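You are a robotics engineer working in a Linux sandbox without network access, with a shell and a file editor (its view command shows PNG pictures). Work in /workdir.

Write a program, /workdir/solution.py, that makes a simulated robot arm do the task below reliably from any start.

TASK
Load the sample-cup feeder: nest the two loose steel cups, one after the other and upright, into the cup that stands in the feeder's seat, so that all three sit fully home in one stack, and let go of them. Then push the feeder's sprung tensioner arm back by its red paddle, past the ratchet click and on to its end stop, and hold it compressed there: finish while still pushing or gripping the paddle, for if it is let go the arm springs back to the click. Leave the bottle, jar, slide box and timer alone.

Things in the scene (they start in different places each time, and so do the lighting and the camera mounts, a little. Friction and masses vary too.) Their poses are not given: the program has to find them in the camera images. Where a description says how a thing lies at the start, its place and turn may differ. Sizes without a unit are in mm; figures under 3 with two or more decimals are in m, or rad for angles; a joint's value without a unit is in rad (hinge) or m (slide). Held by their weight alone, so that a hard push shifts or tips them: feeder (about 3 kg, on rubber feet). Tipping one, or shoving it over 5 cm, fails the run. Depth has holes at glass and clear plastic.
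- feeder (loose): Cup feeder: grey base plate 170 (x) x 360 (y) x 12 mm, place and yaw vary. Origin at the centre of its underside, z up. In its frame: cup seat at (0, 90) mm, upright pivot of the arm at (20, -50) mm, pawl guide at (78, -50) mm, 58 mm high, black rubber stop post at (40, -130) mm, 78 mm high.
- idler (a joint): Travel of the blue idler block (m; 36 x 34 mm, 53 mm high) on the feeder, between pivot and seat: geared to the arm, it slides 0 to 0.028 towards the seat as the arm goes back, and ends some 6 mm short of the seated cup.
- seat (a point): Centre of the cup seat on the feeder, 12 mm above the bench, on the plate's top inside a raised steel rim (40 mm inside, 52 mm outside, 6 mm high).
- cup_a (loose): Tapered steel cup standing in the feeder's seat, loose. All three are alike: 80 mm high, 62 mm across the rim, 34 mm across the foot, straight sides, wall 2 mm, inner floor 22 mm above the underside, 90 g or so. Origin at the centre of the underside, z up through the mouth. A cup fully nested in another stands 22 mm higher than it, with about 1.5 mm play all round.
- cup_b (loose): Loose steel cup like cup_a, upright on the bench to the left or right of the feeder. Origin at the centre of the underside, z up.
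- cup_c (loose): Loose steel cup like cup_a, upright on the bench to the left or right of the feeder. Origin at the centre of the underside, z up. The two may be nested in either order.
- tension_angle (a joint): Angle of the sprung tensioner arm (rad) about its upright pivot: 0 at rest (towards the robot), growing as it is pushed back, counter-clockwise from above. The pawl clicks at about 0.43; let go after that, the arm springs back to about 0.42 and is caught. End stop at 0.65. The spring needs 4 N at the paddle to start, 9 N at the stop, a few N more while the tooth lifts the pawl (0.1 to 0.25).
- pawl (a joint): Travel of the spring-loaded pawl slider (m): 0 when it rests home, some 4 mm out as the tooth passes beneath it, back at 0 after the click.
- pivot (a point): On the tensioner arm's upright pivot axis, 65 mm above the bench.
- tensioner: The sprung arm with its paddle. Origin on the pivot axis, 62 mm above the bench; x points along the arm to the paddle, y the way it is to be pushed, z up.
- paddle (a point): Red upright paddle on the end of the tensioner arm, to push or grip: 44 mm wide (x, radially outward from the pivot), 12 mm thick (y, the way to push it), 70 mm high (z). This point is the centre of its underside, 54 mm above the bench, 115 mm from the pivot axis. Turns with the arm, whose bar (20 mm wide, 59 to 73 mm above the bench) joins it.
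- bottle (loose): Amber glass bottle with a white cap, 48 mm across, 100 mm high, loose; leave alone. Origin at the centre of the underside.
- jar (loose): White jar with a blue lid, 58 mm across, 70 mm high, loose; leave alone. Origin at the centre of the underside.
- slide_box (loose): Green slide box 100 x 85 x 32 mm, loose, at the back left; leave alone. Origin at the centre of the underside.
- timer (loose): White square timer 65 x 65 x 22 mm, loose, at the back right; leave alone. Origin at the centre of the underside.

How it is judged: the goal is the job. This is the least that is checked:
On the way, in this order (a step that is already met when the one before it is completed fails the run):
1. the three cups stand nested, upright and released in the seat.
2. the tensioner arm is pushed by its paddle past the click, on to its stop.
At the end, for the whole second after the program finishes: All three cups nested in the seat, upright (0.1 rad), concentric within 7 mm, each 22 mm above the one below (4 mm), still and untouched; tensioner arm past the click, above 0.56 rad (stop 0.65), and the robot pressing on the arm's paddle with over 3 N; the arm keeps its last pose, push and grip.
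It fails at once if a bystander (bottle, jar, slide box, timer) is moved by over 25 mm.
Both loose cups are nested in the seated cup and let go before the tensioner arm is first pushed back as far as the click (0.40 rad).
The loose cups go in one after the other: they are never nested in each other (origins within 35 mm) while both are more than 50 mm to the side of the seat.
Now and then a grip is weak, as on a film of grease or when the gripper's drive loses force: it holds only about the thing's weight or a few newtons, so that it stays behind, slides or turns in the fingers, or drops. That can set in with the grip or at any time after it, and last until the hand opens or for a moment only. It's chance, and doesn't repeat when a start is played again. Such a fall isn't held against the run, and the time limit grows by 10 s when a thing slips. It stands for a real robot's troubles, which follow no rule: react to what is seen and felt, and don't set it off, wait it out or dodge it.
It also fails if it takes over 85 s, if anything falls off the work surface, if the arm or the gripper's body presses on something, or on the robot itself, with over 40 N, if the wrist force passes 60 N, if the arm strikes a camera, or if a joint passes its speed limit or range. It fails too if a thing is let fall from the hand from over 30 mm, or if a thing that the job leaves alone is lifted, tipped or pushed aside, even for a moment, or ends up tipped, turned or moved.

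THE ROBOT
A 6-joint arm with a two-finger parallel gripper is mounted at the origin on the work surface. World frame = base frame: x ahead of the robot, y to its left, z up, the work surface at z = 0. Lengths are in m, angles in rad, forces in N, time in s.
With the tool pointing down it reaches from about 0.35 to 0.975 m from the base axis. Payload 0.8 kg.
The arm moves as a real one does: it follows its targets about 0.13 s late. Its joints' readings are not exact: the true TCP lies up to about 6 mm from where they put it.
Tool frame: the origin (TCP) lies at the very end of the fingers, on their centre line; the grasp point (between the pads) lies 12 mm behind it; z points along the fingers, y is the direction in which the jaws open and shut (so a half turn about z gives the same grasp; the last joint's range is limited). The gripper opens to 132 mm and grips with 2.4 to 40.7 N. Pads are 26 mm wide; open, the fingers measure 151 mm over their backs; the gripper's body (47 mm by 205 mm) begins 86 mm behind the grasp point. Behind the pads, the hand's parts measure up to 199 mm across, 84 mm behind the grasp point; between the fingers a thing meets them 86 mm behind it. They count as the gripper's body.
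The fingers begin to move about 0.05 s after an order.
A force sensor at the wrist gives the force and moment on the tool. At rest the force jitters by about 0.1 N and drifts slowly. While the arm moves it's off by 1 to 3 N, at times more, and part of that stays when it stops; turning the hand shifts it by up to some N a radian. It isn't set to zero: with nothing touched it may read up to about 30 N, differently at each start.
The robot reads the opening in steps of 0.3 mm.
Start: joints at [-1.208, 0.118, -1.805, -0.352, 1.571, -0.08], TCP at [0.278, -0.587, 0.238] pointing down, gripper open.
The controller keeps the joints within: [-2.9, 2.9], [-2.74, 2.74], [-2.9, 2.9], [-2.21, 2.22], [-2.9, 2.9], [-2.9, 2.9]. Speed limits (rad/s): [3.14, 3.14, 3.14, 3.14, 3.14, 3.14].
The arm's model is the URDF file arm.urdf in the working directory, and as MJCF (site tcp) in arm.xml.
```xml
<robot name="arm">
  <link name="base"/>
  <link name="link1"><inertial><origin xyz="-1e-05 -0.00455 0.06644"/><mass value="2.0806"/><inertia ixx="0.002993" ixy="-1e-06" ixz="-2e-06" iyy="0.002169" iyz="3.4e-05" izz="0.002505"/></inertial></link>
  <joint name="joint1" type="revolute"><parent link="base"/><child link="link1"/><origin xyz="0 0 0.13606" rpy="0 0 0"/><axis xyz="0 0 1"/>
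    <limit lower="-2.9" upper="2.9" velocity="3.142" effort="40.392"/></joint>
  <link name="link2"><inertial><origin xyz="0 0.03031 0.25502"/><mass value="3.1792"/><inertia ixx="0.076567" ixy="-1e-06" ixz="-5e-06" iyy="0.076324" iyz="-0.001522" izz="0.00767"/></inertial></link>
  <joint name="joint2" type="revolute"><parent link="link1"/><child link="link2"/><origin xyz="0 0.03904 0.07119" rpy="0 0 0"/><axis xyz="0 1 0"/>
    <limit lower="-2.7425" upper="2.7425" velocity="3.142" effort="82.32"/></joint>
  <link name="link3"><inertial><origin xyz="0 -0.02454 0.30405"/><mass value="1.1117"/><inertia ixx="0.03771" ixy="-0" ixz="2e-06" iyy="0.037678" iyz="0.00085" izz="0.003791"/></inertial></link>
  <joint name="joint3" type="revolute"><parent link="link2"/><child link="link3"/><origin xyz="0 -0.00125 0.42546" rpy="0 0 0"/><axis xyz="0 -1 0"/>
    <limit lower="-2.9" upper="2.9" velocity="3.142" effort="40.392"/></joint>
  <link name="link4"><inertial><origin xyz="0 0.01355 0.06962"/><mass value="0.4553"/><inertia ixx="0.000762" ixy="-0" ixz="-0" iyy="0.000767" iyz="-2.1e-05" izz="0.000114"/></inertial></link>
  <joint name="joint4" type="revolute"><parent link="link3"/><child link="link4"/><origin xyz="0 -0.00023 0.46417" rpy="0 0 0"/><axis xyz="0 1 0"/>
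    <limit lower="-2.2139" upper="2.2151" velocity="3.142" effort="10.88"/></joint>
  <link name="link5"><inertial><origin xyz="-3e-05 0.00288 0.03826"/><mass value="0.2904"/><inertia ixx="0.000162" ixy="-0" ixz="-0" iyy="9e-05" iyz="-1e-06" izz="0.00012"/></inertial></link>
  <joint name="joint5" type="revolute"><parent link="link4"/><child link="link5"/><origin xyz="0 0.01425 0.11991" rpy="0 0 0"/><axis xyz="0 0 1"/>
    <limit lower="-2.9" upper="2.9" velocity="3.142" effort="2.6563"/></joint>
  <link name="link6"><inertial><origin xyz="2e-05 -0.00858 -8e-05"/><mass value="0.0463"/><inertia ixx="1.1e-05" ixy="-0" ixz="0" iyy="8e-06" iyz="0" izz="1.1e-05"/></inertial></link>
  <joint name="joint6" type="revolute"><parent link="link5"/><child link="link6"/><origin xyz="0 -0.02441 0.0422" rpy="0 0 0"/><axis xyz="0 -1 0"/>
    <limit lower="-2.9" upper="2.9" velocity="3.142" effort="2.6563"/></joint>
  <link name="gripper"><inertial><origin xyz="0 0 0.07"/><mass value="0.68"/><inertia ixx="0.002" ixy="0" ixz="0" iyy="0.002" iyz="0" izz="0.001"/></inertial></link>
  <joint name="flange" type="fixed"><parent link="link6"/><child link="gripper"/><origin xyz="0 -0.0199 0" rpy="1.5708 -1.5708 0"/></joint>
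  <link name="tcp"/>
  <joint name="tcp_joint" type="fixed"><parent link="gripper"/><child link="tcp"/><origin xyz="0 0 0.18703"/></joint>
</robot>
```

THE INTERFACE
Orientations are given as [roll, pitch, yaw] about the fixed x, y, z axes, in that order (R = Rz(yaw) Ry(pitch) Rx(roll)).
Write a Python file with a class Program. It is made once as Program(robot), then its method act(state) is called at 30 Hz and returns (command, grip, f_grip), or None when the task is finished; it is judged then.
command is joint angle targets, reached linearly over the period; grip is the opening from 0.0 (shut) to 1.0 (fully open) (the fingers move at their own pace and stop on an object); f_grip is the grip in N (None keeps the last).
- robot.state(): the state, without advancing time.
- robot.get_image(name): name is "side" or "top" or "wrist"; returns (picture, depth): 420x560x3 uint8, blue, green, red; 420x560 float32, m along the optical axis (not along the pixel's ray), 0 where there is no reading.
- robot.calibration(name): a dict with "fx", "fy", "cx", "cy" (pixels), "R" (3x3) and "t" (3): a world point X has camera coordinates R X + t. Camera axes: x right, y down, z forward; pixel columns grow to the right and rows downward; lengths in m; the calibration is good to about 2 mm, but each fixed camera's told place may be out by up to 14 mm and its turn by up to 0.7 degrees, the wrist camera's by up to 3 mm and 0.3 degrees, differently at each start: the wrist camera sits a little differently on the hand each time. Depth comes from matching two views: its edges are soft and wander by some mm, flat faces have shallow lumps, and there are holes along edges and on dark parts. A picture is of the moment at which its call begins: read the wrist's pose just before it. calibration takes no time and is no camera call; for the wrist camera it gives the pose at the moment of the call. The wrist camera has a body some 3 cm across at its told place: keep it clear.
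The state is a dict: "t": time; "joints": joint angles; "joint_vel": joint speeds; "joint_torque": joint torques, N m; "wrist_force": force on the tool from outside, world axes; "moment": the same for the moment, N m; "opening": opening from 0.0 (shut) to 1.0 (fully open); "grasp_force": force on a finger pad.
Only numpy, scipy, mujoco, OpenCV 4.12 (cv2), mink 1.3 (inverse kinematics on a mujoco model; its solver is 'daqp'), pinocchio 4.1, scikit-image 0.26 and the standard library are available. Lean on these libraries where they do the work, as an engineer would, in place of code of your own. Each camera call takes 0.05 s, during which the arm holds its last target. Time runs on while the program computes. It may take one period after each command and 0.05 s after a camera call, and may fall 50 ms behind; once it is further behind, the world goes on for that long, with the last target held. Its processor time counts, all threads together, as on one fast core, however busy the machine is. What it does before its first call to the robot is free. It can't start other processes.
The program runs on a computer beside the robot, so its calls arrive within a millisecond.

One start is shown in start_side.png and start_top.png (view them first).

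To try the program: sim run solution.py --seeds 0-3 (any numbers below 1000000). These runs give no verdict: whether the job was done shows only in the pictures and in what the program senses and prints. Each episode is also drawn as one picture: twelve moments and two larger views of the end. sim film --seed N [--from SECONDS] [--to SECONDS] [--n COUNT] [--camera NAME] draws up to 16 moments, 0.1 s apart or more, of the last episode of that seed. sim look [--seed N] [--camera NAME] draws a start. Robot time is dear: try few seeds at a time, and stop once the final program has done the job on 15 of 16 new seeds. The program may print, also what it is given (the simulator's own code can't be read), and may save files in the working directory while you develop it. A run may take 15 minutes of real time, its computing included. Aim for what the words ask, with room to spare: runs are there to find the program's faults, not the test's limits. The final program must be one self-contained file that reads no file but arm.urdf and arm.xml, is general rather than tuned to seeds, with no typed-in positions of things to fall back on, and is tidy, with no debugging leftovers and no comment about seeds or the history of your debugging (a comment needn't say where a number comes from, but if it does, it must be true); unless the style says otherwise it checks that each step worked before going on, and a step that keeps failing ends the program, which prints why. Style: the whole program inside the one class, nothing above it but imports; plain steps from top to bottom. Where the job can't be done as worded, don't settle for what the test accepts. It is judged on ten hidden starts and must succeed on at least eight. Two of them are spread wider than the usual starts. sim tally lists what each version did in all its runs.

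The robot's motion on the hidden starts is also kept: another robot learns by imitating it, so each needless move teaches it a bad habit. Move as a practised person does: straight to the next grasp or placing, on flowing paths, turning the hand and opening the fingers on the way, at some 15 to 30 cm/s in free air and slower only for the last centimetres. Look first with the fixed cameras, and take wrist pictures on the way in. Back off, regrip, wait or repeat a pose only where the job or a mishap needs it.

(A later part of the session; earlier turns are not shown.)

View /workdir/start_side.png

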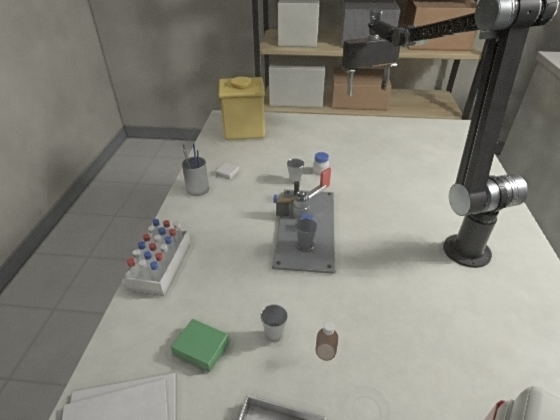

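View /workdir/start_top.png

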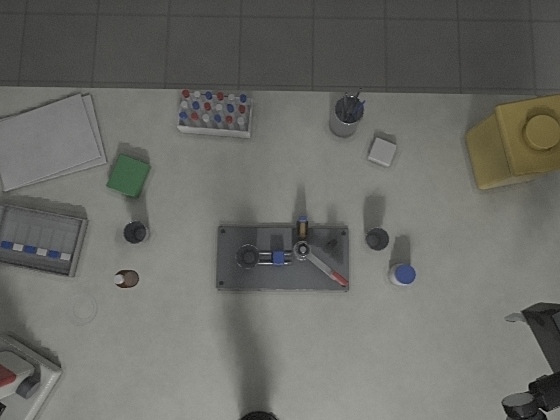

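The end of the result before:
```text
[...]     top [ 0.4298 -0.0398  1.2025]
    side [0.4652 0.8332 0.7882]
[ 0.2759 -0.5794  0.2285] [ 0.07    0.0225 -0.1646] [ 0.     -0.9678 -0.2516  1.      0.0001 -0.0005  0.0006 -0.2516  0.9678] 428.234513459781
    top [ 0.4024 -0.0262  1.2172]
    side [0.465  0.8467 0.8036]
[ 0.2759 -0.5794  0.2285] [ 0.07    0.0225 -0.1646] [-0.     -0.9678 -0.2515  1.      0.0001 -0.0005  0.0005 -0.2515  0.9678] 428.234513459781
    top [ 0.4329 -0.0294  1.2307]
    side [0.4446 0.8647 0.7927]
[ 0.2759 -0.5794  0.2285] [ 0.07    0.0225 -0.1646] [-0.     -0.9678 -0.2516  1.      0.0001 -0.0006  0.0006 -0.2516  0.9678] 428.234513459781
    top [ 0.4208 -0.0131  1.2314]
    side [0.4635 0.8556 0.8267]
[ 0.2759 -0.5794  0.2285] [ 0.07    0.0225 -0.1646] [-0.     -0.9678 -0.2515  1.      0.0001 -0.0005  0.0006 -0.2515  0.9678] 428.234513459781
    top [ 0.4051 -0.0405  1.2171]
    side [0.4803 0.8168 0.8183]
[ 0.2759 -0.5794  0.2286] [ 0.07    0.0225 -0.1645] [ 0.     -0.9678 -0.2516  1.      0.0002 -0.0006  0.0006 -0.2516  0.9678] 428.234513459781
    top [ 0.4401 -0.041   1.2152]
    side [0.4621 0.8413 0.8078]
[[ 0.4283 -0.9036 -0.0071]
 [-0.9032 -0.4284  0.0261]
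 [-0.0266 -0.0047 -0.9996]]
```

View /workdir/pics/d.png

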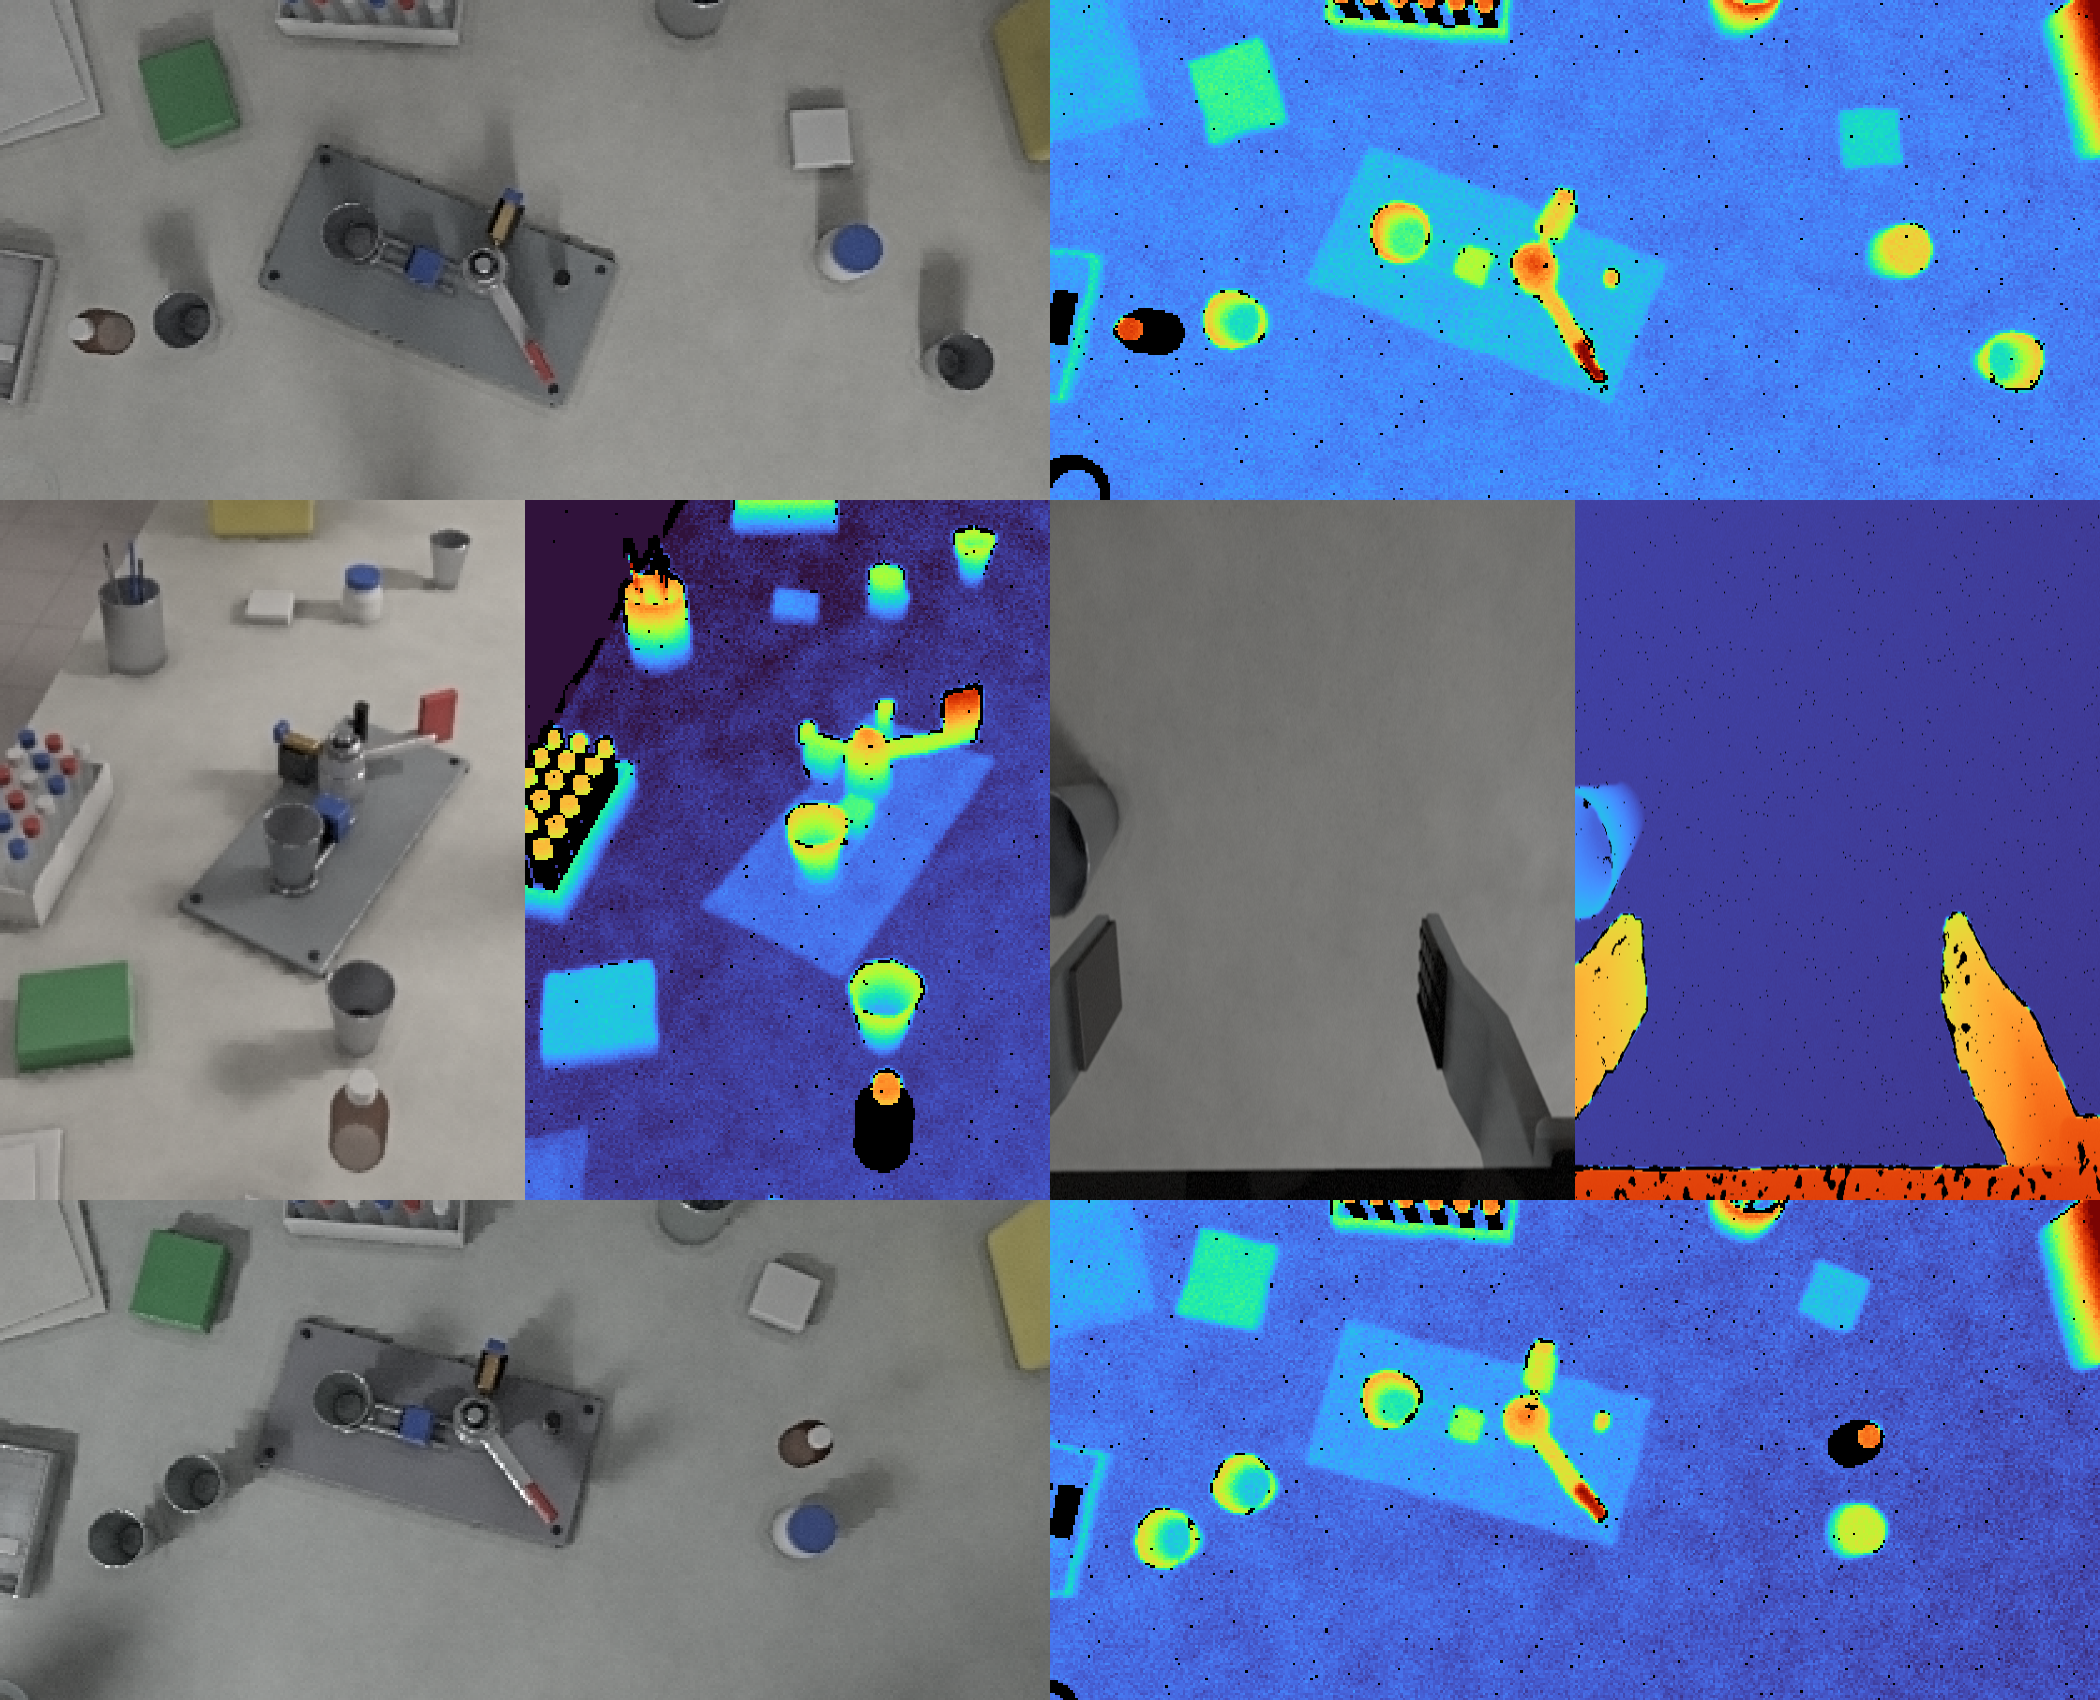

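```bash
cd /workdir; cat > dev/p1.py <<'E'
from u import *
import time
from scipy.optimize import least_squares
from scipy.spatial.transform import Rotation as Rot
from scipy import ndimage
np.set_printoptions(precision=4,suppress=True,linewidth=160)
def level(dp,c):
    W=cloud(dp,c); eye=-c['R'].T@c['t']
    P=W[::5,::5][dp[::5,::5]>0]
    P=P[np.abs(P[:,2])<0.04]
    A=np.c_[P[:,:2],np.ones(len(P))]; k=np.array([0,0,np.median(P[:,2])])
    for tol in (0.015,0.008,0.004,0.003,0.003):
        m=np.abs(P[:,2]-A@k)<tol
        k=np.linalg.lstsq(A[m],P[m,2],rcond=None)[0]
    R=Rot.from_rotvec([-k[1],k[0],0]).as_matrix()
    W=(W-eye)@R.T+eye
    W[...,2]-=np.median(((P[m]-eye)@R.T+eye)[:,2])
    return W,k,np.std((P[:,2]-A@k)[m])
for i in range(16):
    d=load(i); out=[]
    for n in ('top','side'):
        im,dp,c=d[n]; W,k,s=level(dp,c)
        b=im.astype(int); red=(b[...,2]>1.5*b[...,1])&(b[...,2]>1.5*b[...,0])&(b[...,2]>50)&(dp>0)&(W[...,2]>0.085)&(W[...,2]<0.135)
        lab,nn=ndimage.label(red); big=np.argsort(-np.bincount(lab.ravel())[1:])[:3]+1
        out.append((k,round(s,4),[((lab==j).sum(),W[lab==j].mean(0).round(3)) for j in big[:2]]))
    print(i,*out,sep='\n   ')
# fingers
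import mujoco
m=mujoco.MjModel.from_xml_path('/workdir/arm.xml');D=mujoco.MjData(m)
for i in range(16):
  d=load(i);D.qpos[:]=d['state']['joints'];mujoco.mj_kinematics(m,D)
  p=D.site_xpos[0];R=D.site_xmat[0].reshape(3,3);im,dp,c=d['wrist']
  T=(cloud(dp,c)[dp>0]-p)@R
  F=T[(T[:,2]<-0.004)&(T[:,2]>-0.02)]
  L=F[F[:,1]<0];Rr=F[F[:,1]>0]
  Z=T[T[:,2]<0.01]
  W=cloud(dp,c)[dp>0]; W=W[np.abs(W[:,2])<0.015]; k=np.linalg.lstsq(np.c_[W[:,:2]-p[:2],np.ones(len(W))],W[:,2],rcond=None)[0]
  print(i,'inner',np.median(L[:,1]).round(4),np.median(Rr[:,1]).round(4),'x',np.percentile(L[:,0],[5,50,95]),np.percentile(Rr[:,0],[5,50,95]),'tip',np.percentile(Z[:,2],99).round(4),k)
  if i==0:
    o=np.zeros((600,1400,3),np.uint8); Z=T[T[:,2]<0.02]
    for x,y,z in Z:
      cv2.circle(o,(int(450+y*4000),int(520+z*4000)),0,(255,255,255)); 
      cv2.circle(o,(int(1100+x*4000),int(520+z*4000)),0,(0,255,255) if y>0 else (255,255,0))
    for k in range(0,12): cv2.line(o,(0,520-40*k),(1400,520-40*k),(60,60,160))
    for k in range(-10,11): cv2.line(o,(450+40*k,0),(450+40*k,600),(60,60,160))
    for k in range(-4,5): cv2.line(o,(1100+40*k,0),(1100+40*k,600),(60,160,60))
    cv2.imwrite('/workdir/pics/f.png',o)
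E
python dev/p1.py
```

View /workdir/pics/f.png

```text
0
   (array([-0.0027,  0.0027,  0.0064]), np.float64(0.0016), [(np.int64(58), array([ 0.453, -0.046,  0.116])), (np.int64(30), array([0.837, 0.091, 0.092]))])
   (array([-0.0098,  0.0049, -0.0067]), np.float64(0.0014), [(np.int64(164), array([ 0.446, -0.042,  0.106])), (np.int64(32), array([0.834, 0.19 , 0.092]))])
1
   (array([-0.0031,  0.011 , -0.0025]), np.float64(0.0016), [(np.int64(75), array([ 0.554, -0.03 ,  0.117])), (np.int64(28), array([0.819, 0.1  , 0.093]))])
   (array([-0.005 , -0.0026, -0.0047]), np.float64(0.0014), [(np.int64(83), array([ 0.56 , -0.032,  0.107])), (np.int64(35), array([0.862, 0.152, 0.092]))])
2
   (array([-0.0019, -0.0072,  0.0055]), np.float64(0.0016), [(np.int64(99), array([ 0.57 , -0.27 ,  0.114])), (np.int64(29), array([0.865, 0.154, 0.09 ]))])
   (array([ 0.0028, -0.0109,  0.0083]), np.float64(0.0014), [(np.int64(98), array([ 0.564, -0.254,  0.105])), (np.int64(29), array([0.829, 0.203, 0.091]))])
3
   (array([0.005 , 0.0031, 0.0063]), np.float64(0.0016), [(np.int64(67), array([ 0.35 , -0.252,  0.118])), (np.int64(26), array([0.866, 0.152, 0.093]))])
   (array([ 0.009 ,  0.005 , -0.0126]), np.float64(0.0014), [(np.int64(97), array([ 0.357, -0.241,  0.105])), (np.int64(27), array([0.839, 0.2  , 0.092]))])
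4
   (array([-0.0039,  0.0016, -0.0089]), np.float64(0.0016), [(np.int64(58), array([ 0.43 , -0.002,  0.117])), (np.int64(27), array([0.851, 0.06 , 0.093]))])
   (array([-0.0056,  0.0055, -0.0087]), np.float64(0.0015), [(np.int64(148), array([ 0.44 , -0.006,  0.106])), (np.int64(32), array([0.899, 0.211, 0.091]))])
5
   (array([ 0.0024, -0.0077,  0.0009]), np.float64(0.0016), [(np.int64(33), array([ 0.564, -0.053,  0.122])), (np.int64(25), array([0.887, 0.222, 0.091]))])
   (array([ 0.0086, -0.0012, -0.0018]), np.float64(0.0014), [(np.int64(134), array([ 0.565, -0.045,  0.106])), (np.int64(32), array([0.826, 0.199, 0.091]))])
6
   (array([-0.0004,  0.0012, -0.0071]), np.float64(0.0016), [(np.int64(60), array([ 0.51 , -0.092,  0.116])), (np.int64(29), array([0.854, 0.058, 0.092]))])
   (array([ 0.0026,  0.0057, -0.0053]), np.float64(0.0014), [(np.int64(129), array([ 0.511, -0.093,  0.105])), (np.int64(37), array([0.83 , 0.188, 0.091]))])
7
   (array([ 0.0091, -0.0005, -0.0057]), np.float64(0.0016), [(np.int64(82), array([ 0.532, -0.178,  0.116])), (np.int64(29), array([0.812, 0.094, 0.092]))])
   (array([-0.0004,  0.0008,  0.0024]), np.float64(0.0014), [(np.int64(112), array([ 0.55 , -0.164,  0.104])), (np.int64(29), array([0.834, 0.201, 0.091]))])
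8
   (array([ 0.0002, -0.0002,  0.0031]), np.float64(0.0016), [(np.int64(62), array([ 0.511, -0.151,  0.117])), (np.int64(29), array([0.856, 0.053, 0.093]))])
   (array([-0.0038, -0.0057,  0.0084]), np.float64(0.0015), [(np.int64(67), array([ 0.507, -0.142,  0.109])), (np.int64(27), array([0.892, 0.207, 0.091]))])
9
   (array([ 0.002 , -0.0008,  0.0007]), np.float64(0.0016), [(np.int64(90), array([ 0.64 , -0.209,  0.113])), (np.int64(25), array([0.901, 0.126, 0.09 ]))])
   (array([-0.0046,  0.0088, -0.0174]), np.float64(0.0015), [(np.int64(86), array([ 0.642, -0.208,  0.104])), (np.int64(23), array([0.9  , 0.224, 0.09 ]))])
10
   (array([-0.0024,  0.0096,  0.0021]), np.float64(0.0016), [(np.int64(49), array([ 0.499, -0.18 ,  0.12 ])), (np.int64(25), array([0.899, 0.201, 0.092]))])
   (array([-0.0047,  0.0072, -0.0029]), np.float64(0.0015), [(np.int64(85), array([ 0.5  , -0.155,  0.105])), (np.int64(21), array([0.896, 0.228, 0.093]))])
11
   (array([ 0.0065,  0.0075, -0.0062]), np.float64(0.0016), [(np.int64(48), array([ 0.497, -0.045,  0.119])), (np.int64(26), array([0.847, 0.059, 0.092]))])
   (array([-0.001 , -0.0025,  0.0065]), np.float64(0.0015), [(np.int64(131), array([ 0.511, -0.033,  0.105])), (np.int64(28), array([0.864, 0.172, 0.092]))])
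12
   (array([-0.0064, -0.0007,  0.0027]), np.float64(0.0016), [(np.int64(57), array([ 0.512, -0.065,  0.117])), (np.int64(23), array([0.887, 0.216, 0.092]))])
   (array([0.0011, 0.0021, 0.006 ]), np.float64(0.0014), [(np.int64(112), array([ 0.534, -0.063,  0.104])), (np.int64(24), array([0.907, 0.217, 0.091]))])
13
   (array([0.0094, 0.0031, 0.0027]), np.float64(0.0016), [(np.int64(40), array([ 0.423, -0.055,  0.118])), (np.int64(25), array([0.86 , 0.159, 0.094]))])
   (array([-0.0109,  0.001 ,  0.0116]), np.float64(0.0014), [(np.int64(141), array([ 0.425, -0.056,  0.106])), (np.int64(32), array([0.832, 0.192, 0.091]))])
14
   (array([ 0.0001, -0.0014,  0.0012]), np.float64(0.0016), [(np.int64(86), array([ 0.612, -0.204,  0.114])), (np.int64(30), array([0.856, 0.17 , 0.092]))])
   (array([ 0.0041, -0.0034, -0.0027]), np.float64(0.0015), [(np.int64(96), array([ 0.622, -0.21 ,  0.107])), (np.int64(39), array([0.835, 0.196, 0.091]))])
15
   (array([-0.0063,  0.0056,  0.0089]), np.float64(0.0016), [(np.int64(50), array([ 0.448, -0.189,  0.121])), (np.int64(23), array([0.867, 0.153, 0.092]))])
   (array([-0.0051, -0.0005, -0.0015]), np.float64(0.0014), [(np.int64(123), array([ 0.437, -0.179,  0.105])), (np.int64(31), array([0.858, 0.164, 0.092]))])
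0 inner -0.0657 0.067 x [-0.013   0.0009  0.0102] [-0.0113  0.0047  0.0103] tip -0.0027 [ 0.0091 -0.0021  0.0053]
1 inner -0.0686 0.0641 x [-0.0129  0.0006  0.0105] [-0.0107  0.0044  0.0107] tip -0.0024 [ 0.0063 -0.0032  0.0047]
2 inner -0.0668 0.0664 x [-0.0112  0.0024  0.0115] [-0.0123  0.0068  0.0118] tip -0.0029 [ 0.0072 -0.0025  0.0042]
3 inner -0.0661 0.0666 x [-0.014   0.0001  0.0097] [-0.0122  0.0041  0.0096] tip -0.0013 [ 0.004  -0.0041  0.0041]
4 inner -0.0669 0.0661 x [-0.0112  0.0029  0.0118] [-0.0093  0.0042  0.0124] tip -0.0001 [ 0.006  -0.0027  0.0001]
5 inner -0.0656 0.067 x [-0.0115  0.0026  0.0116] [-0.0098  0.0062  0.0118] tip -0.0043 [ 0.0066 -0.0027  0.0066]
6 inner -0.0662 0.0672 x [-0.0095  0.0037  0.0136] [-0.009   0.0075  0.0137] tip -0.0014 [ 0.0054 -0.005   0.0007]
7 inner -0.0677 0.0655 x [-0.012   0.0017  0.011 ] [-0.0105  0.0049  0.0117] tip -0.0021 [ 0.0036 -0.0025  0.0034]
8 inner -0.0677 0.0652 x [-0.012   0.002   0.0113] [-0.0102  0.0056  0.0109] tip -0.0021 [ 0.003  -0.0051  0.004 ]
9 inner -0.0654 0.0674 x [-0.0113  0.0027  0.0117] [-0.01    0.0051  0.012 ] tip -0.0024 [ 0.0062 -0.008   0.0044]
10 inner -0.0684 0.0643 x [-0.013   0.0006  0.0099] [-0.0111  0.0054  0.0103] tip -0.001 [ 0.008  -0.0036  0.0029]
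11 inner -0.0669 0.066 x [-0.0105  0.0029  0.0124] [-0.012   0.0053  0.0126] tip -0.0036 [ 0.0076 -0.0032  0.0055]
12 inner -0.066 0.0672 x [-0.0137 -0.0001  0.0092] [-0.0132  0.0032  0.0093] tip -0.0005 [ 0.0015 -0.0057  0.0022]
13 inner -0.0651 0.0676 x [-0.0114  0.0029  0.0117] [-0.0112  0.0046  0.0118] tip -0.0028 [ 0.0046 -0.0084  0.0052]
14 inner -0.0657 0.0666 x [-0.0123  0.0012  0.0108] [-0.011   0.0049  0.0107] tip -0.0025 [ 0.0081 -0.0048  0.0057]
15 inner -0.0694 0.0634 x [-0.0109  0.0031  0.0118] [-0.0101  0.0052  0.0121] tip -0.0036 [0.0055 0.0002 0.0052]
```

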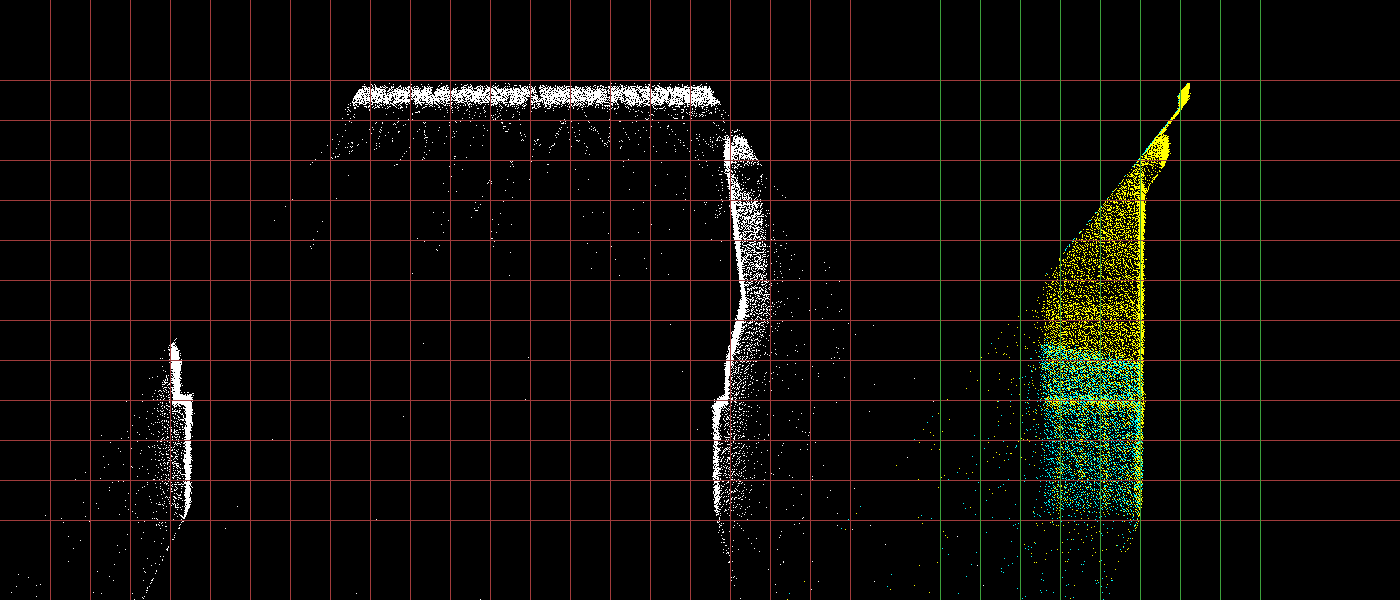

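```bash
cd /workdir; cat > dev/p2.py <<'E'
from u import *
import time
from scipy.optimize import least_squares
from scipy.spatial.transform import Rotation as Rot
from scipy import ndimage
exec(open('/workdir/dev/p1.py').read().split('for i in range(16)')[0])
d=load(0); im,dp,c=d['top']; W,k,s=level(dp,c)
m=(W[...,2]>0.045)&(dp>0)
lab,n=ndimage.label(ndimage.binary_closing(m))
for j in range(1,n+1):
    P=W[(lab==j)&m]
    if len(P)>30: print(j,len(P),P.mean(0),np.ptp(P,axis=0),P[:,2].max())
E
python dev/p2.py
```

```text
1 701 [ 0.8603 -0.2263  0.0813] [0.1101 0.0958 0.0984] 0.14340690649089272
2 6741 [ 0.7564 -0.6247  0.1817] [0.2596 0.2594 0.1874] 0.2324539545498
3 55 [0.9132 0.2138 0.0787] [0.0345 0.0262 0.0514] 0.09658067135369675
4 59 [0.911  0.1824 0.0777] [0.0322 0.0323 0.0496] 0.0953100540229892
5 52 [0.9069 0.1495 0.0787] [0.0278 0.0274 0.0487] 0.09559163182197361
6 93 [0.9049 0.1023 0.0797] [0.0317 0.0572 0.0533] 0.09846100411789083
7 56 [0.9009 0.0566 0.0781] [0.0373 0.0227 0.0532] 0.09861325328399095
9 58 [0.883  0.2161 0.0804] [0.0362 0.0314 0.0513] 0.09701260938473832
11 48 [0.876  0.1819 0.088 ] [0.0287 0.0196 0.0334] 0.09908802285843055
12 42 [0.8746 0.1506 0.0863] [0.0244 0.0174 0.0402] 0.09632142939247768
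13 42 [0.8726 0.1199 0.0872] [0.02   0.019  0.0417] 0.09594217152985429
15 48 [0.8697 0.0892 0.0855] [0.0191 0.0195 0.0523] 0.0983004072517224
16 45 [0.8681 0.0586 0.0846] [0.03   0.02   0.0425] 0.09587678344299211
19 60 [0.8512 0.2184 0.0802] [0.0394 0.0309 0.0527] 0.09797209329005807
20 51 [0.8435 0.1538 0.0878] [0.0381 0.0195 0.0486] 0.09618215126944163
21 47 [0.8465 0.1849 0.0845] [0.0314 0.0197 0.042 ] 0.09452382190955322
22 47 [0.8413 0.1231 0.0874] [0.0337 0.0212 0.0424] 0.09641216567120581
23 52 [0.8392 0.0925 0.0845] [0.0314 0.0244 0.0513] 0.09634096430243244
24 47 [0.8357 0.0613 0.0868] [0.0241 0.0208 0.0496] 0.09623841205195705
38 762 [ 0.5427 -0.009   0.0759] [0.2041 0.0944 0.0805] 0.12555077712071983
39 276 [0.5961 0.1562 0.0655] [0.0651 0.0645 0.0429] 0.08797496294024598
40 347 [ 0.5673 -0.3794  0.0656] [0.0525 0.0594 0.0312] 0.07626295419625029
41 142 [0.5585 0.0768 0.0516] [0.0378 0.0348 0.0116] 0.05685398332611702
42 33 [ 0.5407 -0.069   0.0671] [0.0167 0.0131 0.0324] 0.08031410690085639
43 226 [0.5044 0.333  0.0589] [0.0592 0.0637 0.0296] 0.07469941334905705
44 78 [0.4925 0.4196 0.0963] [0.022  0.0325 0.029 ] 0.10415480483559292
45 275 [ 0.451  -0.4929  0.0604] [0.0552 0.0679 0.0319] 0.07693594858734354
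47 3909 [ 0.2814 -0.4968  0.4157] [0.2952 0.3706 0.4468] 0.4921176278894913
51 1750 [0.1704 0.584  0.0917] [0.1671 0.1305 0.1462] 0.1912060746343236
```

```bash
cd /workdir; cat > dev/probe.py <<'E'
import numpy as np, pickle, mujoco, mink
from scipy.spatial.transform import Rotation as Rot
class Program:
    def __init__(s, robot):
        s.r=robot; s.m=mujoco.MjModel.from_xml_path('arm.xml'); s.cfg=mink.Configuration(s.m)
        s.task=mink.FrameTask('tcp','site',1.0,0.3); s.st=robot.state(); s.cfg.update(s.st['joints'])
        s.log=[]; s.pics=[]; s.g=s.run(); s.grip=1.0; s.f=20
        T=s.cfg.get_transform_frame_to_world('tcp','site'); e=Rot.from_matrix(T.rotation().as_matrix()).as_euler('xyz'); e[0]%=2*np.pi
        s.p=np.r_[T.translation(),e]
    def ik(s,p):
        s.task.set_target(mink.SE3.from_rotation_and_translation(mink.SO3.from_rpy_radians(*p[3:]),p[:3]))
        for _ in range(3): s.cfg.integrate_inplace(mink.solve_ik(s.cfg,[s.task],1.0,'daqp',1e-6),1.0)
    def go(s,p,T,pics=()):
        p=np.array(p,float);a=s.p.copy();n=int(T*30)
        for i in range(1,n+1):
            u=i/n;u=u*u*(3-2*u);s.p=a+(p-a)*u
            if i in pics: s.pic()
            yield
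    def pic(s):
        st=s.r.state();c=s.r.calibration('wrist');s.pics.append(s.r.get_image('wrist')+(c,st))
    def wait(s,T):
        for i in range(int(T*30)): yield
    def run(s):
        pi=np.pi; s.grip=0.7
        yield from s.go([0.451,-0.493,0.16,pi,0,-0.6],1.2,(25,)); yield from s.wait(1); s.pic()
        yield from s.go([0.451,-0.493,0.066,pi,0,-0.6],1.0,(15,)); yield from s.wait(0.5); s.pic()
        s.grip=0.0; yield from s.wait(1); s.pic()
        yield from s.go([0.451,-0.493,0.23,pi,0,-0.6],1.0); s.pic()
        yield from s.go([0.596,0.156,0.21,pi,0,0.2],3.5,(70,80,90)); yield from s.wait(1); s.pic()
        yield from s.go([0.596,0.156,0.17,pi,0,0.2],1.0); yield from s.wait(0.5); s.pic()
        pickle.dump((s.log,s.pics),open('/workdir/data/probe.pkl','wb'))
    def act(s,st):
        s.st=st
        try: next(s.g)
        except StopIteration: return None
        s.ik(s.p); s.log.append((st,s.cfg.q.copy(),s.p.copy(),s.grip))
        return s.cfg.q.copy(),s.grip,s.f
E
sim run dev/probe.py --seeds 0; cat > dev/a1.py <<'E'
from u import *
import mujoco
np.set_printoptions(precision=1,suppress=True,linewidth=200)
m=mujoco.MjModel.from_xml_path('/workdir/arm.xml');D=mujoco.MjData(m)
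log,pics=pickle.load(open('/workdir/data/probe.pkl','rb'))
for i,(st,q,p,g) in enumerate(log):
  if i%5==0:
    D.qpos[:]=st['joints'];mujoco.mj_kinematics(m,D)
    print('%.2f'%st['t'],p[:3]*1000,(D.site_xpos[0]-p[:3])*1000,(st['joints']-q)*1000,st['wrist_force'],'%.1f %.1f'%(st['opening']*132,st['grasp_force']))
ims=[np.vstack([a,hcol(b,c,0,0.25)]) for a,b,c,s in pics]; ims+= [ims[0]*0]*(12-len(ims))
o=np.vstack([np.hstack(ims[i:i+6]) for i in (0,6)])
cv2.imwrite('/workdir/pics/w.png',cv2.resize(o,None,fx=.62,fy=.62,interpolation=cv2.INTER_AREA))
E
python dev/a1.py
```

View /workdir/pics/w.png

```text
seed 0: ran (13.55 s)
  peaks (forces smoothed over 0.04 s; joint_speed as a share of its limit): {'wrist_N': 2.78, 'joint_speed': 0.19}
seed 0 drawn, picture: /workdir/pics/film_17_0.png
1 run
0.00 [ 276.3 -579.2  228.4] [-0.4 -0.2  0.2] [-0.7 -0.1  0.3  0.4  0.   0.5] [  7.2  14.  -23.5] 131.9 0.0
0.17 [ 288.9 -573.   223.5] [-13.9  -3.9   1.7] [-22.6  -3.5   3.7  17.3   0.1  14.4] [  6.9  14.6 -23.7] 116.3 0.0
0.33 [ 315.  -560.2  213.3] [-27.8 -12.   10.6] [-48.3 -13.5  11.5  30.1   2.4  31.5] [  6.4  14.7 -23.2] 93.8 0.0
0.50 [ 348.9 -543.4  200. ] [-32.4 -15.4  14.8] [-56.8 -21.6  11.4  36.    2.4  40.4] [  6.7  14.3 -23.4] 92.4 0.0
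0.67 [ 385.1 -525.5  185.8] [-34.3 -16.2  15. ] [-58.2 -27.8   5.4  38.   -0.7  44.2] [  6.7  15.  -23.3] 92.4 0.0
0.88 [ 418.  -509.3  172.9] [-20.1  -8.2   9.8] [-33.7 -23.   -1.9  26.    3.2  30.6] [  6.1  13.4 -25. ] 92.4 0.0
1.05 [ 441.8 -497.5  163.6] [-18.5  -7.1   9.2] [-27.4 -24.4  -6.   21.2  -4.4  29.1] [  6.7  14.3 -23.4] 92.4 0.0
1.22 [ 451. -493.  160.] [-11.2  -2.    0.1] [-13.9 -10.2  -9.3   9.3  -3.7  12.7] [  7.5  14.5 -24.6] 92.4 0.0
1.38 [ 451. -493.  160.] [-1.1  4.1 -4. ] [ 2.3 -0.7 -7.4  1.8  0.3  0.6] [  7.2  15.6 -24.4] 92.4 0.0
1.55 [ 451. -493.  160.] [-2.8 -1.7 -0.6] [-5.5 -0.4 -1.6 -0.3  1.5 -0.3] [  6.6  14.5 -23.9] 92.4 0.0
1.72 [ 451. -493.  160.] [-5.7 -4.7 -0.1] [-8.7 -0.3 -0.7 -0.2 -6.8 -0.3] [  6.9  14.9 -24.2] 92.4 0.0
1.88 [ 451. -493.  160.] [-1.3 -1.1  0.1] [-2.9 -0.3 -0.2 -0.2  1.1 -0.3] [  6.9  14.3 -24.2] 92.4 0.0
2.05 [ 451. -493.  160.] [1.4 1.1 0.2] [ 1.6 -0.3 -0.1 -0.2  3.  -0.3] [  7.1  14.5 -24.2] 92.4 0.0
2.22 [ 451. -493.  160.] [ 2.2  2.  -0.2] [ 3.1  0.4 -0.  -0.1  3.9 -0.3] [  6.4  14.4 -24.3] 92.4 0.0
2.43 [ 451. -493.  153.] [2.4 1.7 6.5] [ 3.1 -7.5  6.7 13.9  3.6 -0.3] [  6.5  14.5 -24.3] 92.4 0.0
2.60 [ 451.  -493.   135.6] [ 4.4 -1.5 20.3] [  3.1 -19.9  22.3  33.2   1.9  -0.3] [  6.5  14.  -23.9] 92.4 0.0
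2.77 [ 451. -493.  113.] [ 3.7 -0.9 24.1] [  3.2 -28.3  23.   45.3   1.   -0.3] [  7.5  15.7 -25. ] 92.4 0.0
2.98 [ 451.  -493.    90.4] [ 2.5 -0.7 22.1] [  2.1 -29.6  16.8  40.9   0.6  -0.1] [  6.8  13.6 -23. ] 92.4 0.0
3.15 [ 451. -493.   73.] [ 0.1  0.7 15.4] [  0.7 -24.9   9.1  36.2   0.2  -0.1] [  6.8  14.6 -24.8] 92.4 0.0
3.32 [ 451. -493.   66.] [-0.1  0.1  6.4] [ -0.1 -10.6   3.6  15.2   0.1  -0.1] [  7.2  13.4 -24.3] 92.4 0.0
3.48 [ 451. -493.   66.] [-0.1 -0.   0.4] [-0.2 -0.8  0.3  1.6  0.1 -0.1] [  6.4  14.8 -24.1] 92.4 0.0
3.65 [ 451. -493.   66.] [ 0.1 -0.3  0.5] [-0.2 -0.4  0.4 -0.1  0.1  0.2] [  6.4  14.5 -24.3] 92.4 0.0
3.82 [ 451. -493.   66.] [ 0.2 -0.4  0.6] [-0.2 -0.4  0.5 -0.3  0.1  0.1] [  6.8  14.5 -24.1] 92.4 0.0
4.03 [ 451. -493.   66.] [ 0.1 -0.4  0.5] [-0.2 -0.3  0.5 -0.2 -0.2  0.1] [  6.3  14.6 -24. ] 82.7 0.0
4.20 [ 451. -493.   66.] [-0.8 -1.   0.5] [ 1.3 -0.4  0.4 -0.4 -9.   1.8] [  6.7  14.1 -23.6] 59.9 19.6
4.37 [ 451. -493.   66.] [-0.8 -1.   0.5] [ 1.3 -0.4  0.2 -0.8 -9.   1.2] [  6.7  14.4 -23.8] 59.9 19.6
4.53 [ 451. -493.   66.] [-0.7 -1.1  0.5] [ 1.3 -0.1  0.3 -1.2 -8.9  0.5] [  6.6  14.6 -23. ] 59.9 19.9
4.70 [ 451. -493.   66.] [-0.7 -1.1  0.5] [ 1.3 -0.1  0.4 -1.2 -8.8 -0.1] [  6.4  14.4 -22.6] 59.9 19.6
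4.87 [ 451. -493.   66.] [-0.6 -1.1  0.5] [ 1.3 -0.1  0.4 -1.2 -8.7 -0.4] [  6.4  14.4 -22.5] 59.9 19.6
5.08 [ 451.  -493.    78.1] [ -0.8  -1.  -11.7] [  1.3  19.6  -5.4 -25.4  -9.   -0.4] [  6.8  14.  -22.2] 59.9 19.6
5.25 [ 451.  -493.   108.5] [ -5.4   6.8 -40.4] [ -0.4  51.  -28.4 -52.2   0.7  -3.2] [  6.2  13.5 -26.3] 59.9 19.5
5.42 [ 451. -493.  148.] [ -5.    6.4 -49.4] [ -1.2  57.8 -42.9 -76.3   3.4  -3.2] [  6.2  15.  -26.2] 59.9 19.5
5.58 [ 451.  -493.   187.5] [ -4.3   5.9 -49.9] [ -1.1  50.7 -50.8 -78.    4.1  -3.3] [  6.   14.4 -24.2] 59.9 19.5
5.75 [ 451.  -493.   217.9] [ -3.6   4.9 -41.1] [ -1.1  35.5 -47.2 -61.7   4.   -3.3] [  6.9  13.6 -24. ] 59.9 19.5
5.92 [ 451. -493.  230.] [ -3.1   4.3 -23.8] [ -1.1  16.8 -28.7 -26.5   4.   -3.3] [  7.2  13.8 -23.8] 59.9 19.5
6.13 [ 452.  -488.7  229.9] [-2.7 -2.4 -6. ] [-6.3  8.4 -0.7 -0.1  2.4 -1.1] [  6.4  14.1 -24.7] 59.9 19.5
6.30 [ 454.7 -476.5  229.5] [ -5.8 -13.9  -1.1] [-20.4  16.2  17.5   4.9   0.9  -0.4] [  5.8  13.7 -25.2] 59.9 19.5
6.47 [ 459.  -457.   228.9] [ -4.3 -22.2   5.8] [-26.6  21.4  34.5   5.4  -0.5  -0.8] [  6.1  13.5 -24.4] 59.9 19.5
6.63 [ 464.8 -431.3  228.1] [ -5.5 -24.7   2. ] [-31.9  27.9  35.1   6.4  -0.6  -1.8] [  6.4  14.1 -25.1] 59.9 19.5
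6.80 [ 471.7 -400.1  227.1] [ -6.8 -29.5   1.9] [-38.8  31.4  37.5   5.   -4.6  -3.9] [  6.2  13.7 -25.3] 59.9 19.5
6.97 [ 479.7 -364.3  226. ] [ -7.3 -33.    1.6] [-46.7  33.1  37.7   4.   -2.5  -6.8] [  6.6  14.1 -24.6] 59.9 19.5
7.13 [ 488.6 -324.7  224.8] [ -8.  -36.4   1.6] [-54.9  32.5  36.1   3.   -1.8 -10.7] [  5.8  14.6 -23.6] 59.9 19.5
7.30 [ 498.1 -282.2  223.5] [ -8.5 -39.1   2. ] [-62.6  29.1  32.3   2.1  -1.8 -15.1] [  6.4  14.1 -25.3] 59.9 19.5
7.47 [ 508.1 -237.6  222.1] [ -9.  -41.1   2.2] [-69.4  23.5  26.6   1.7  -1.7 -19.5] [  5.7  15.3 -24.9] 59.9 19.5
7.63 [ 518.3 -191.7  220.7] [ -9.3 -42.3   2.3] [-74.7  15.9  19.3   1.9  -1.7 -23.3] [  5.9  14.2 -25.3] 59.9 19.5
7.80 [ 528.7 -145.3  219.3] [ -9.4 -42.8   2.4] [-77.9   6.8  11.1   2.5  -1.6 -26. ] [  6.7  15.  -24.6] 59.9 19.5
7.97 [538.9 -99.4 217.9] [ -9.3 -42.4   2.5] [-78.6  -2.7   2.6   3.4  -1.3 -27.2] [  6.4  14.4 -24.5] 59.9 19.5
8.13 [548.9 -54.8 216.5] [ -9.3 -40.5   3.1] [-76.7 -13.6  -6.1   4.5   1.7 -26.8] [  5.7  13.6 -25.1] 59.9 19.5
8.30 [558.4 -12.3 215.2] [-11.  -36.9   2.8] [-71.6 -26.7 -19.3   3.8   5.8 -24.8] [  7.2  13.6 -24.4] 59.9 19.5
8.52 [567.3  27.3 214. ] [-13.4 -28.3  -1.2] [-52.5 -31.7 -31.2   3.9   0.8 -19.2] [  5.8  14.6 -24.8] 59.9 19.5
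8.68 [575.3  63.1 212.9] [-13.3 -34.3  -1. ] [-56.8 -35.6 -35.4   3.7  -9.2 -13.9] [  6.3  11.9 -25.8] 59.9 19.5
8.90 [582.2  94.3 211.9] [-10.7 -21.4  -0.4] [-38.6 -31.5 -31.2   2.4   7.1  -8.6] [  6.5  13.6 -25.2] 59.9 19.6
9.07 [588.  120.  211.1] [ -7.  -28.2   0.2] [-43.8 -27.5 -27.1   1.4  -6.7  -4.5] [  5.8  13.2 -24.6] 59.9 19.5
9.28 [592.3 139.5 210.5] [ -5.4 -14.4   0.3] [-19.4 -19.2 -19.1   0.7  -8.1  -7.1] [  6.5  13.4 -24.9] 59.9 19.5
9.45 [595.  151.7 210.1] [-3.3 -9.6  0.2] [-14.5 -12.7 -12.9   0.1  -0.8  -3.3] [  6.5  14.  -24.3] 59.9 19.5
9.62 [596. 156. 210.] [-1.3 -2.9 -0. ] [-5.4 -4.6 -4.9  0.   2.9 -1.1] [  7.3  13.9 -24.5] 59.9 19.5
9.78 [596. 156. 210.] [-0.2 -0.3 -0.1] [ 0.1 -0.4 -0.5  0.  -1.4  0. ] [  6.2  13.8 -24.9] 59.9 19.5
9.95 [596. 156. 210.] [ 0.2 -1.6 -0. ] [-0.2 -0.1 -0.1  0.  -6.4  0.1] [  6.1  14.  -24.8] 59.9 19.5
10.12 [596. 156. 210.] [-0.2  1.1 -0. ] [-0.1 -0.  -0.1  0.   5.1  0.1] [  6.7  14.2 -24.9] 59.9 19.5
10.28 [596. 156. 210.] [-0.2  1.   0. ] [-0.  -0.1 -0.   0.   4.3  0.1] [  6.5  14.  -24.9] 59.9 19.5
10.45 [596. 156. 210.] [-0.2  1.   0. ] [ 0.  -0.1 -0.   0.   4.5  0.1] [  6.3  14.2 -24.9] 59.9 19.5
10.62 [596. 156. 210.] [-0.2  1.   0. ] [ 0.  -0.1 -0.   0.   4.5  0.1] [  6.4  14.  -24.7] 59.9 19.5
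10.83 [596. 156. 207.] [-0.   1.1  3. ] [ 0.  -3.1  3.7  6.1  4.6  0.1] [  6.1  13.9 -24.8] 59.9 19.5
11.00 [596.  156.  199.6] [1.8 1.1 9.4] [-0.  -7.1 12.8 15.1  3.2  0.1] [  6.4  14.  -25.2] 59.9 19.5
11.17 [596. 156. 190.] [ 4.4  1.1 14.9] [  0.  -10.1  20.1  18.8   1.4   0.1] [  5.6  14.4 -24.6] 59.9 19.5
11.33 [596.  156.  180.4] [ 1.2  0.4 10.3] [-0.  -9.9 13.3 21.4  0.8  0.1] [  5.6  13.8 -25.2] 59.9 19.5
11.50 [596. 156. 173.] [0.6 0.2 7.5] [ 0.  -8.2  9.  16.3  0.4  0.1] [  6.2  13.9 -26. ] 59.9 19.5
11.67 [596. 156. 170.] [0.1 0.  2.9] [-0.  -3.4  3.4  7.   0.2  0.1] [  6.2  13.6 -24.6] 59.9 19.5
11.83 [596. 156. 170.] [-0.   0.   0.2] [-0.  -0.3  0.4  0.8  0.1  0.1] [  6.3  13.9 -25. ] 59.9 19.5
12.00 [596. 156. 170.] [0.2 0.1 0.4] [ 0.  -0.2  0.4 -0.2  0.   0.1] [  6.6  13.9 -24.9] 59.9 19.5
12.17 [596. 156. 170.] [0.3 0.1 0.4] [ 0.  -0.2  0.5 -0.2  0.   0.1] [  6.5  14.  -24.9] 59.9 19.5
```

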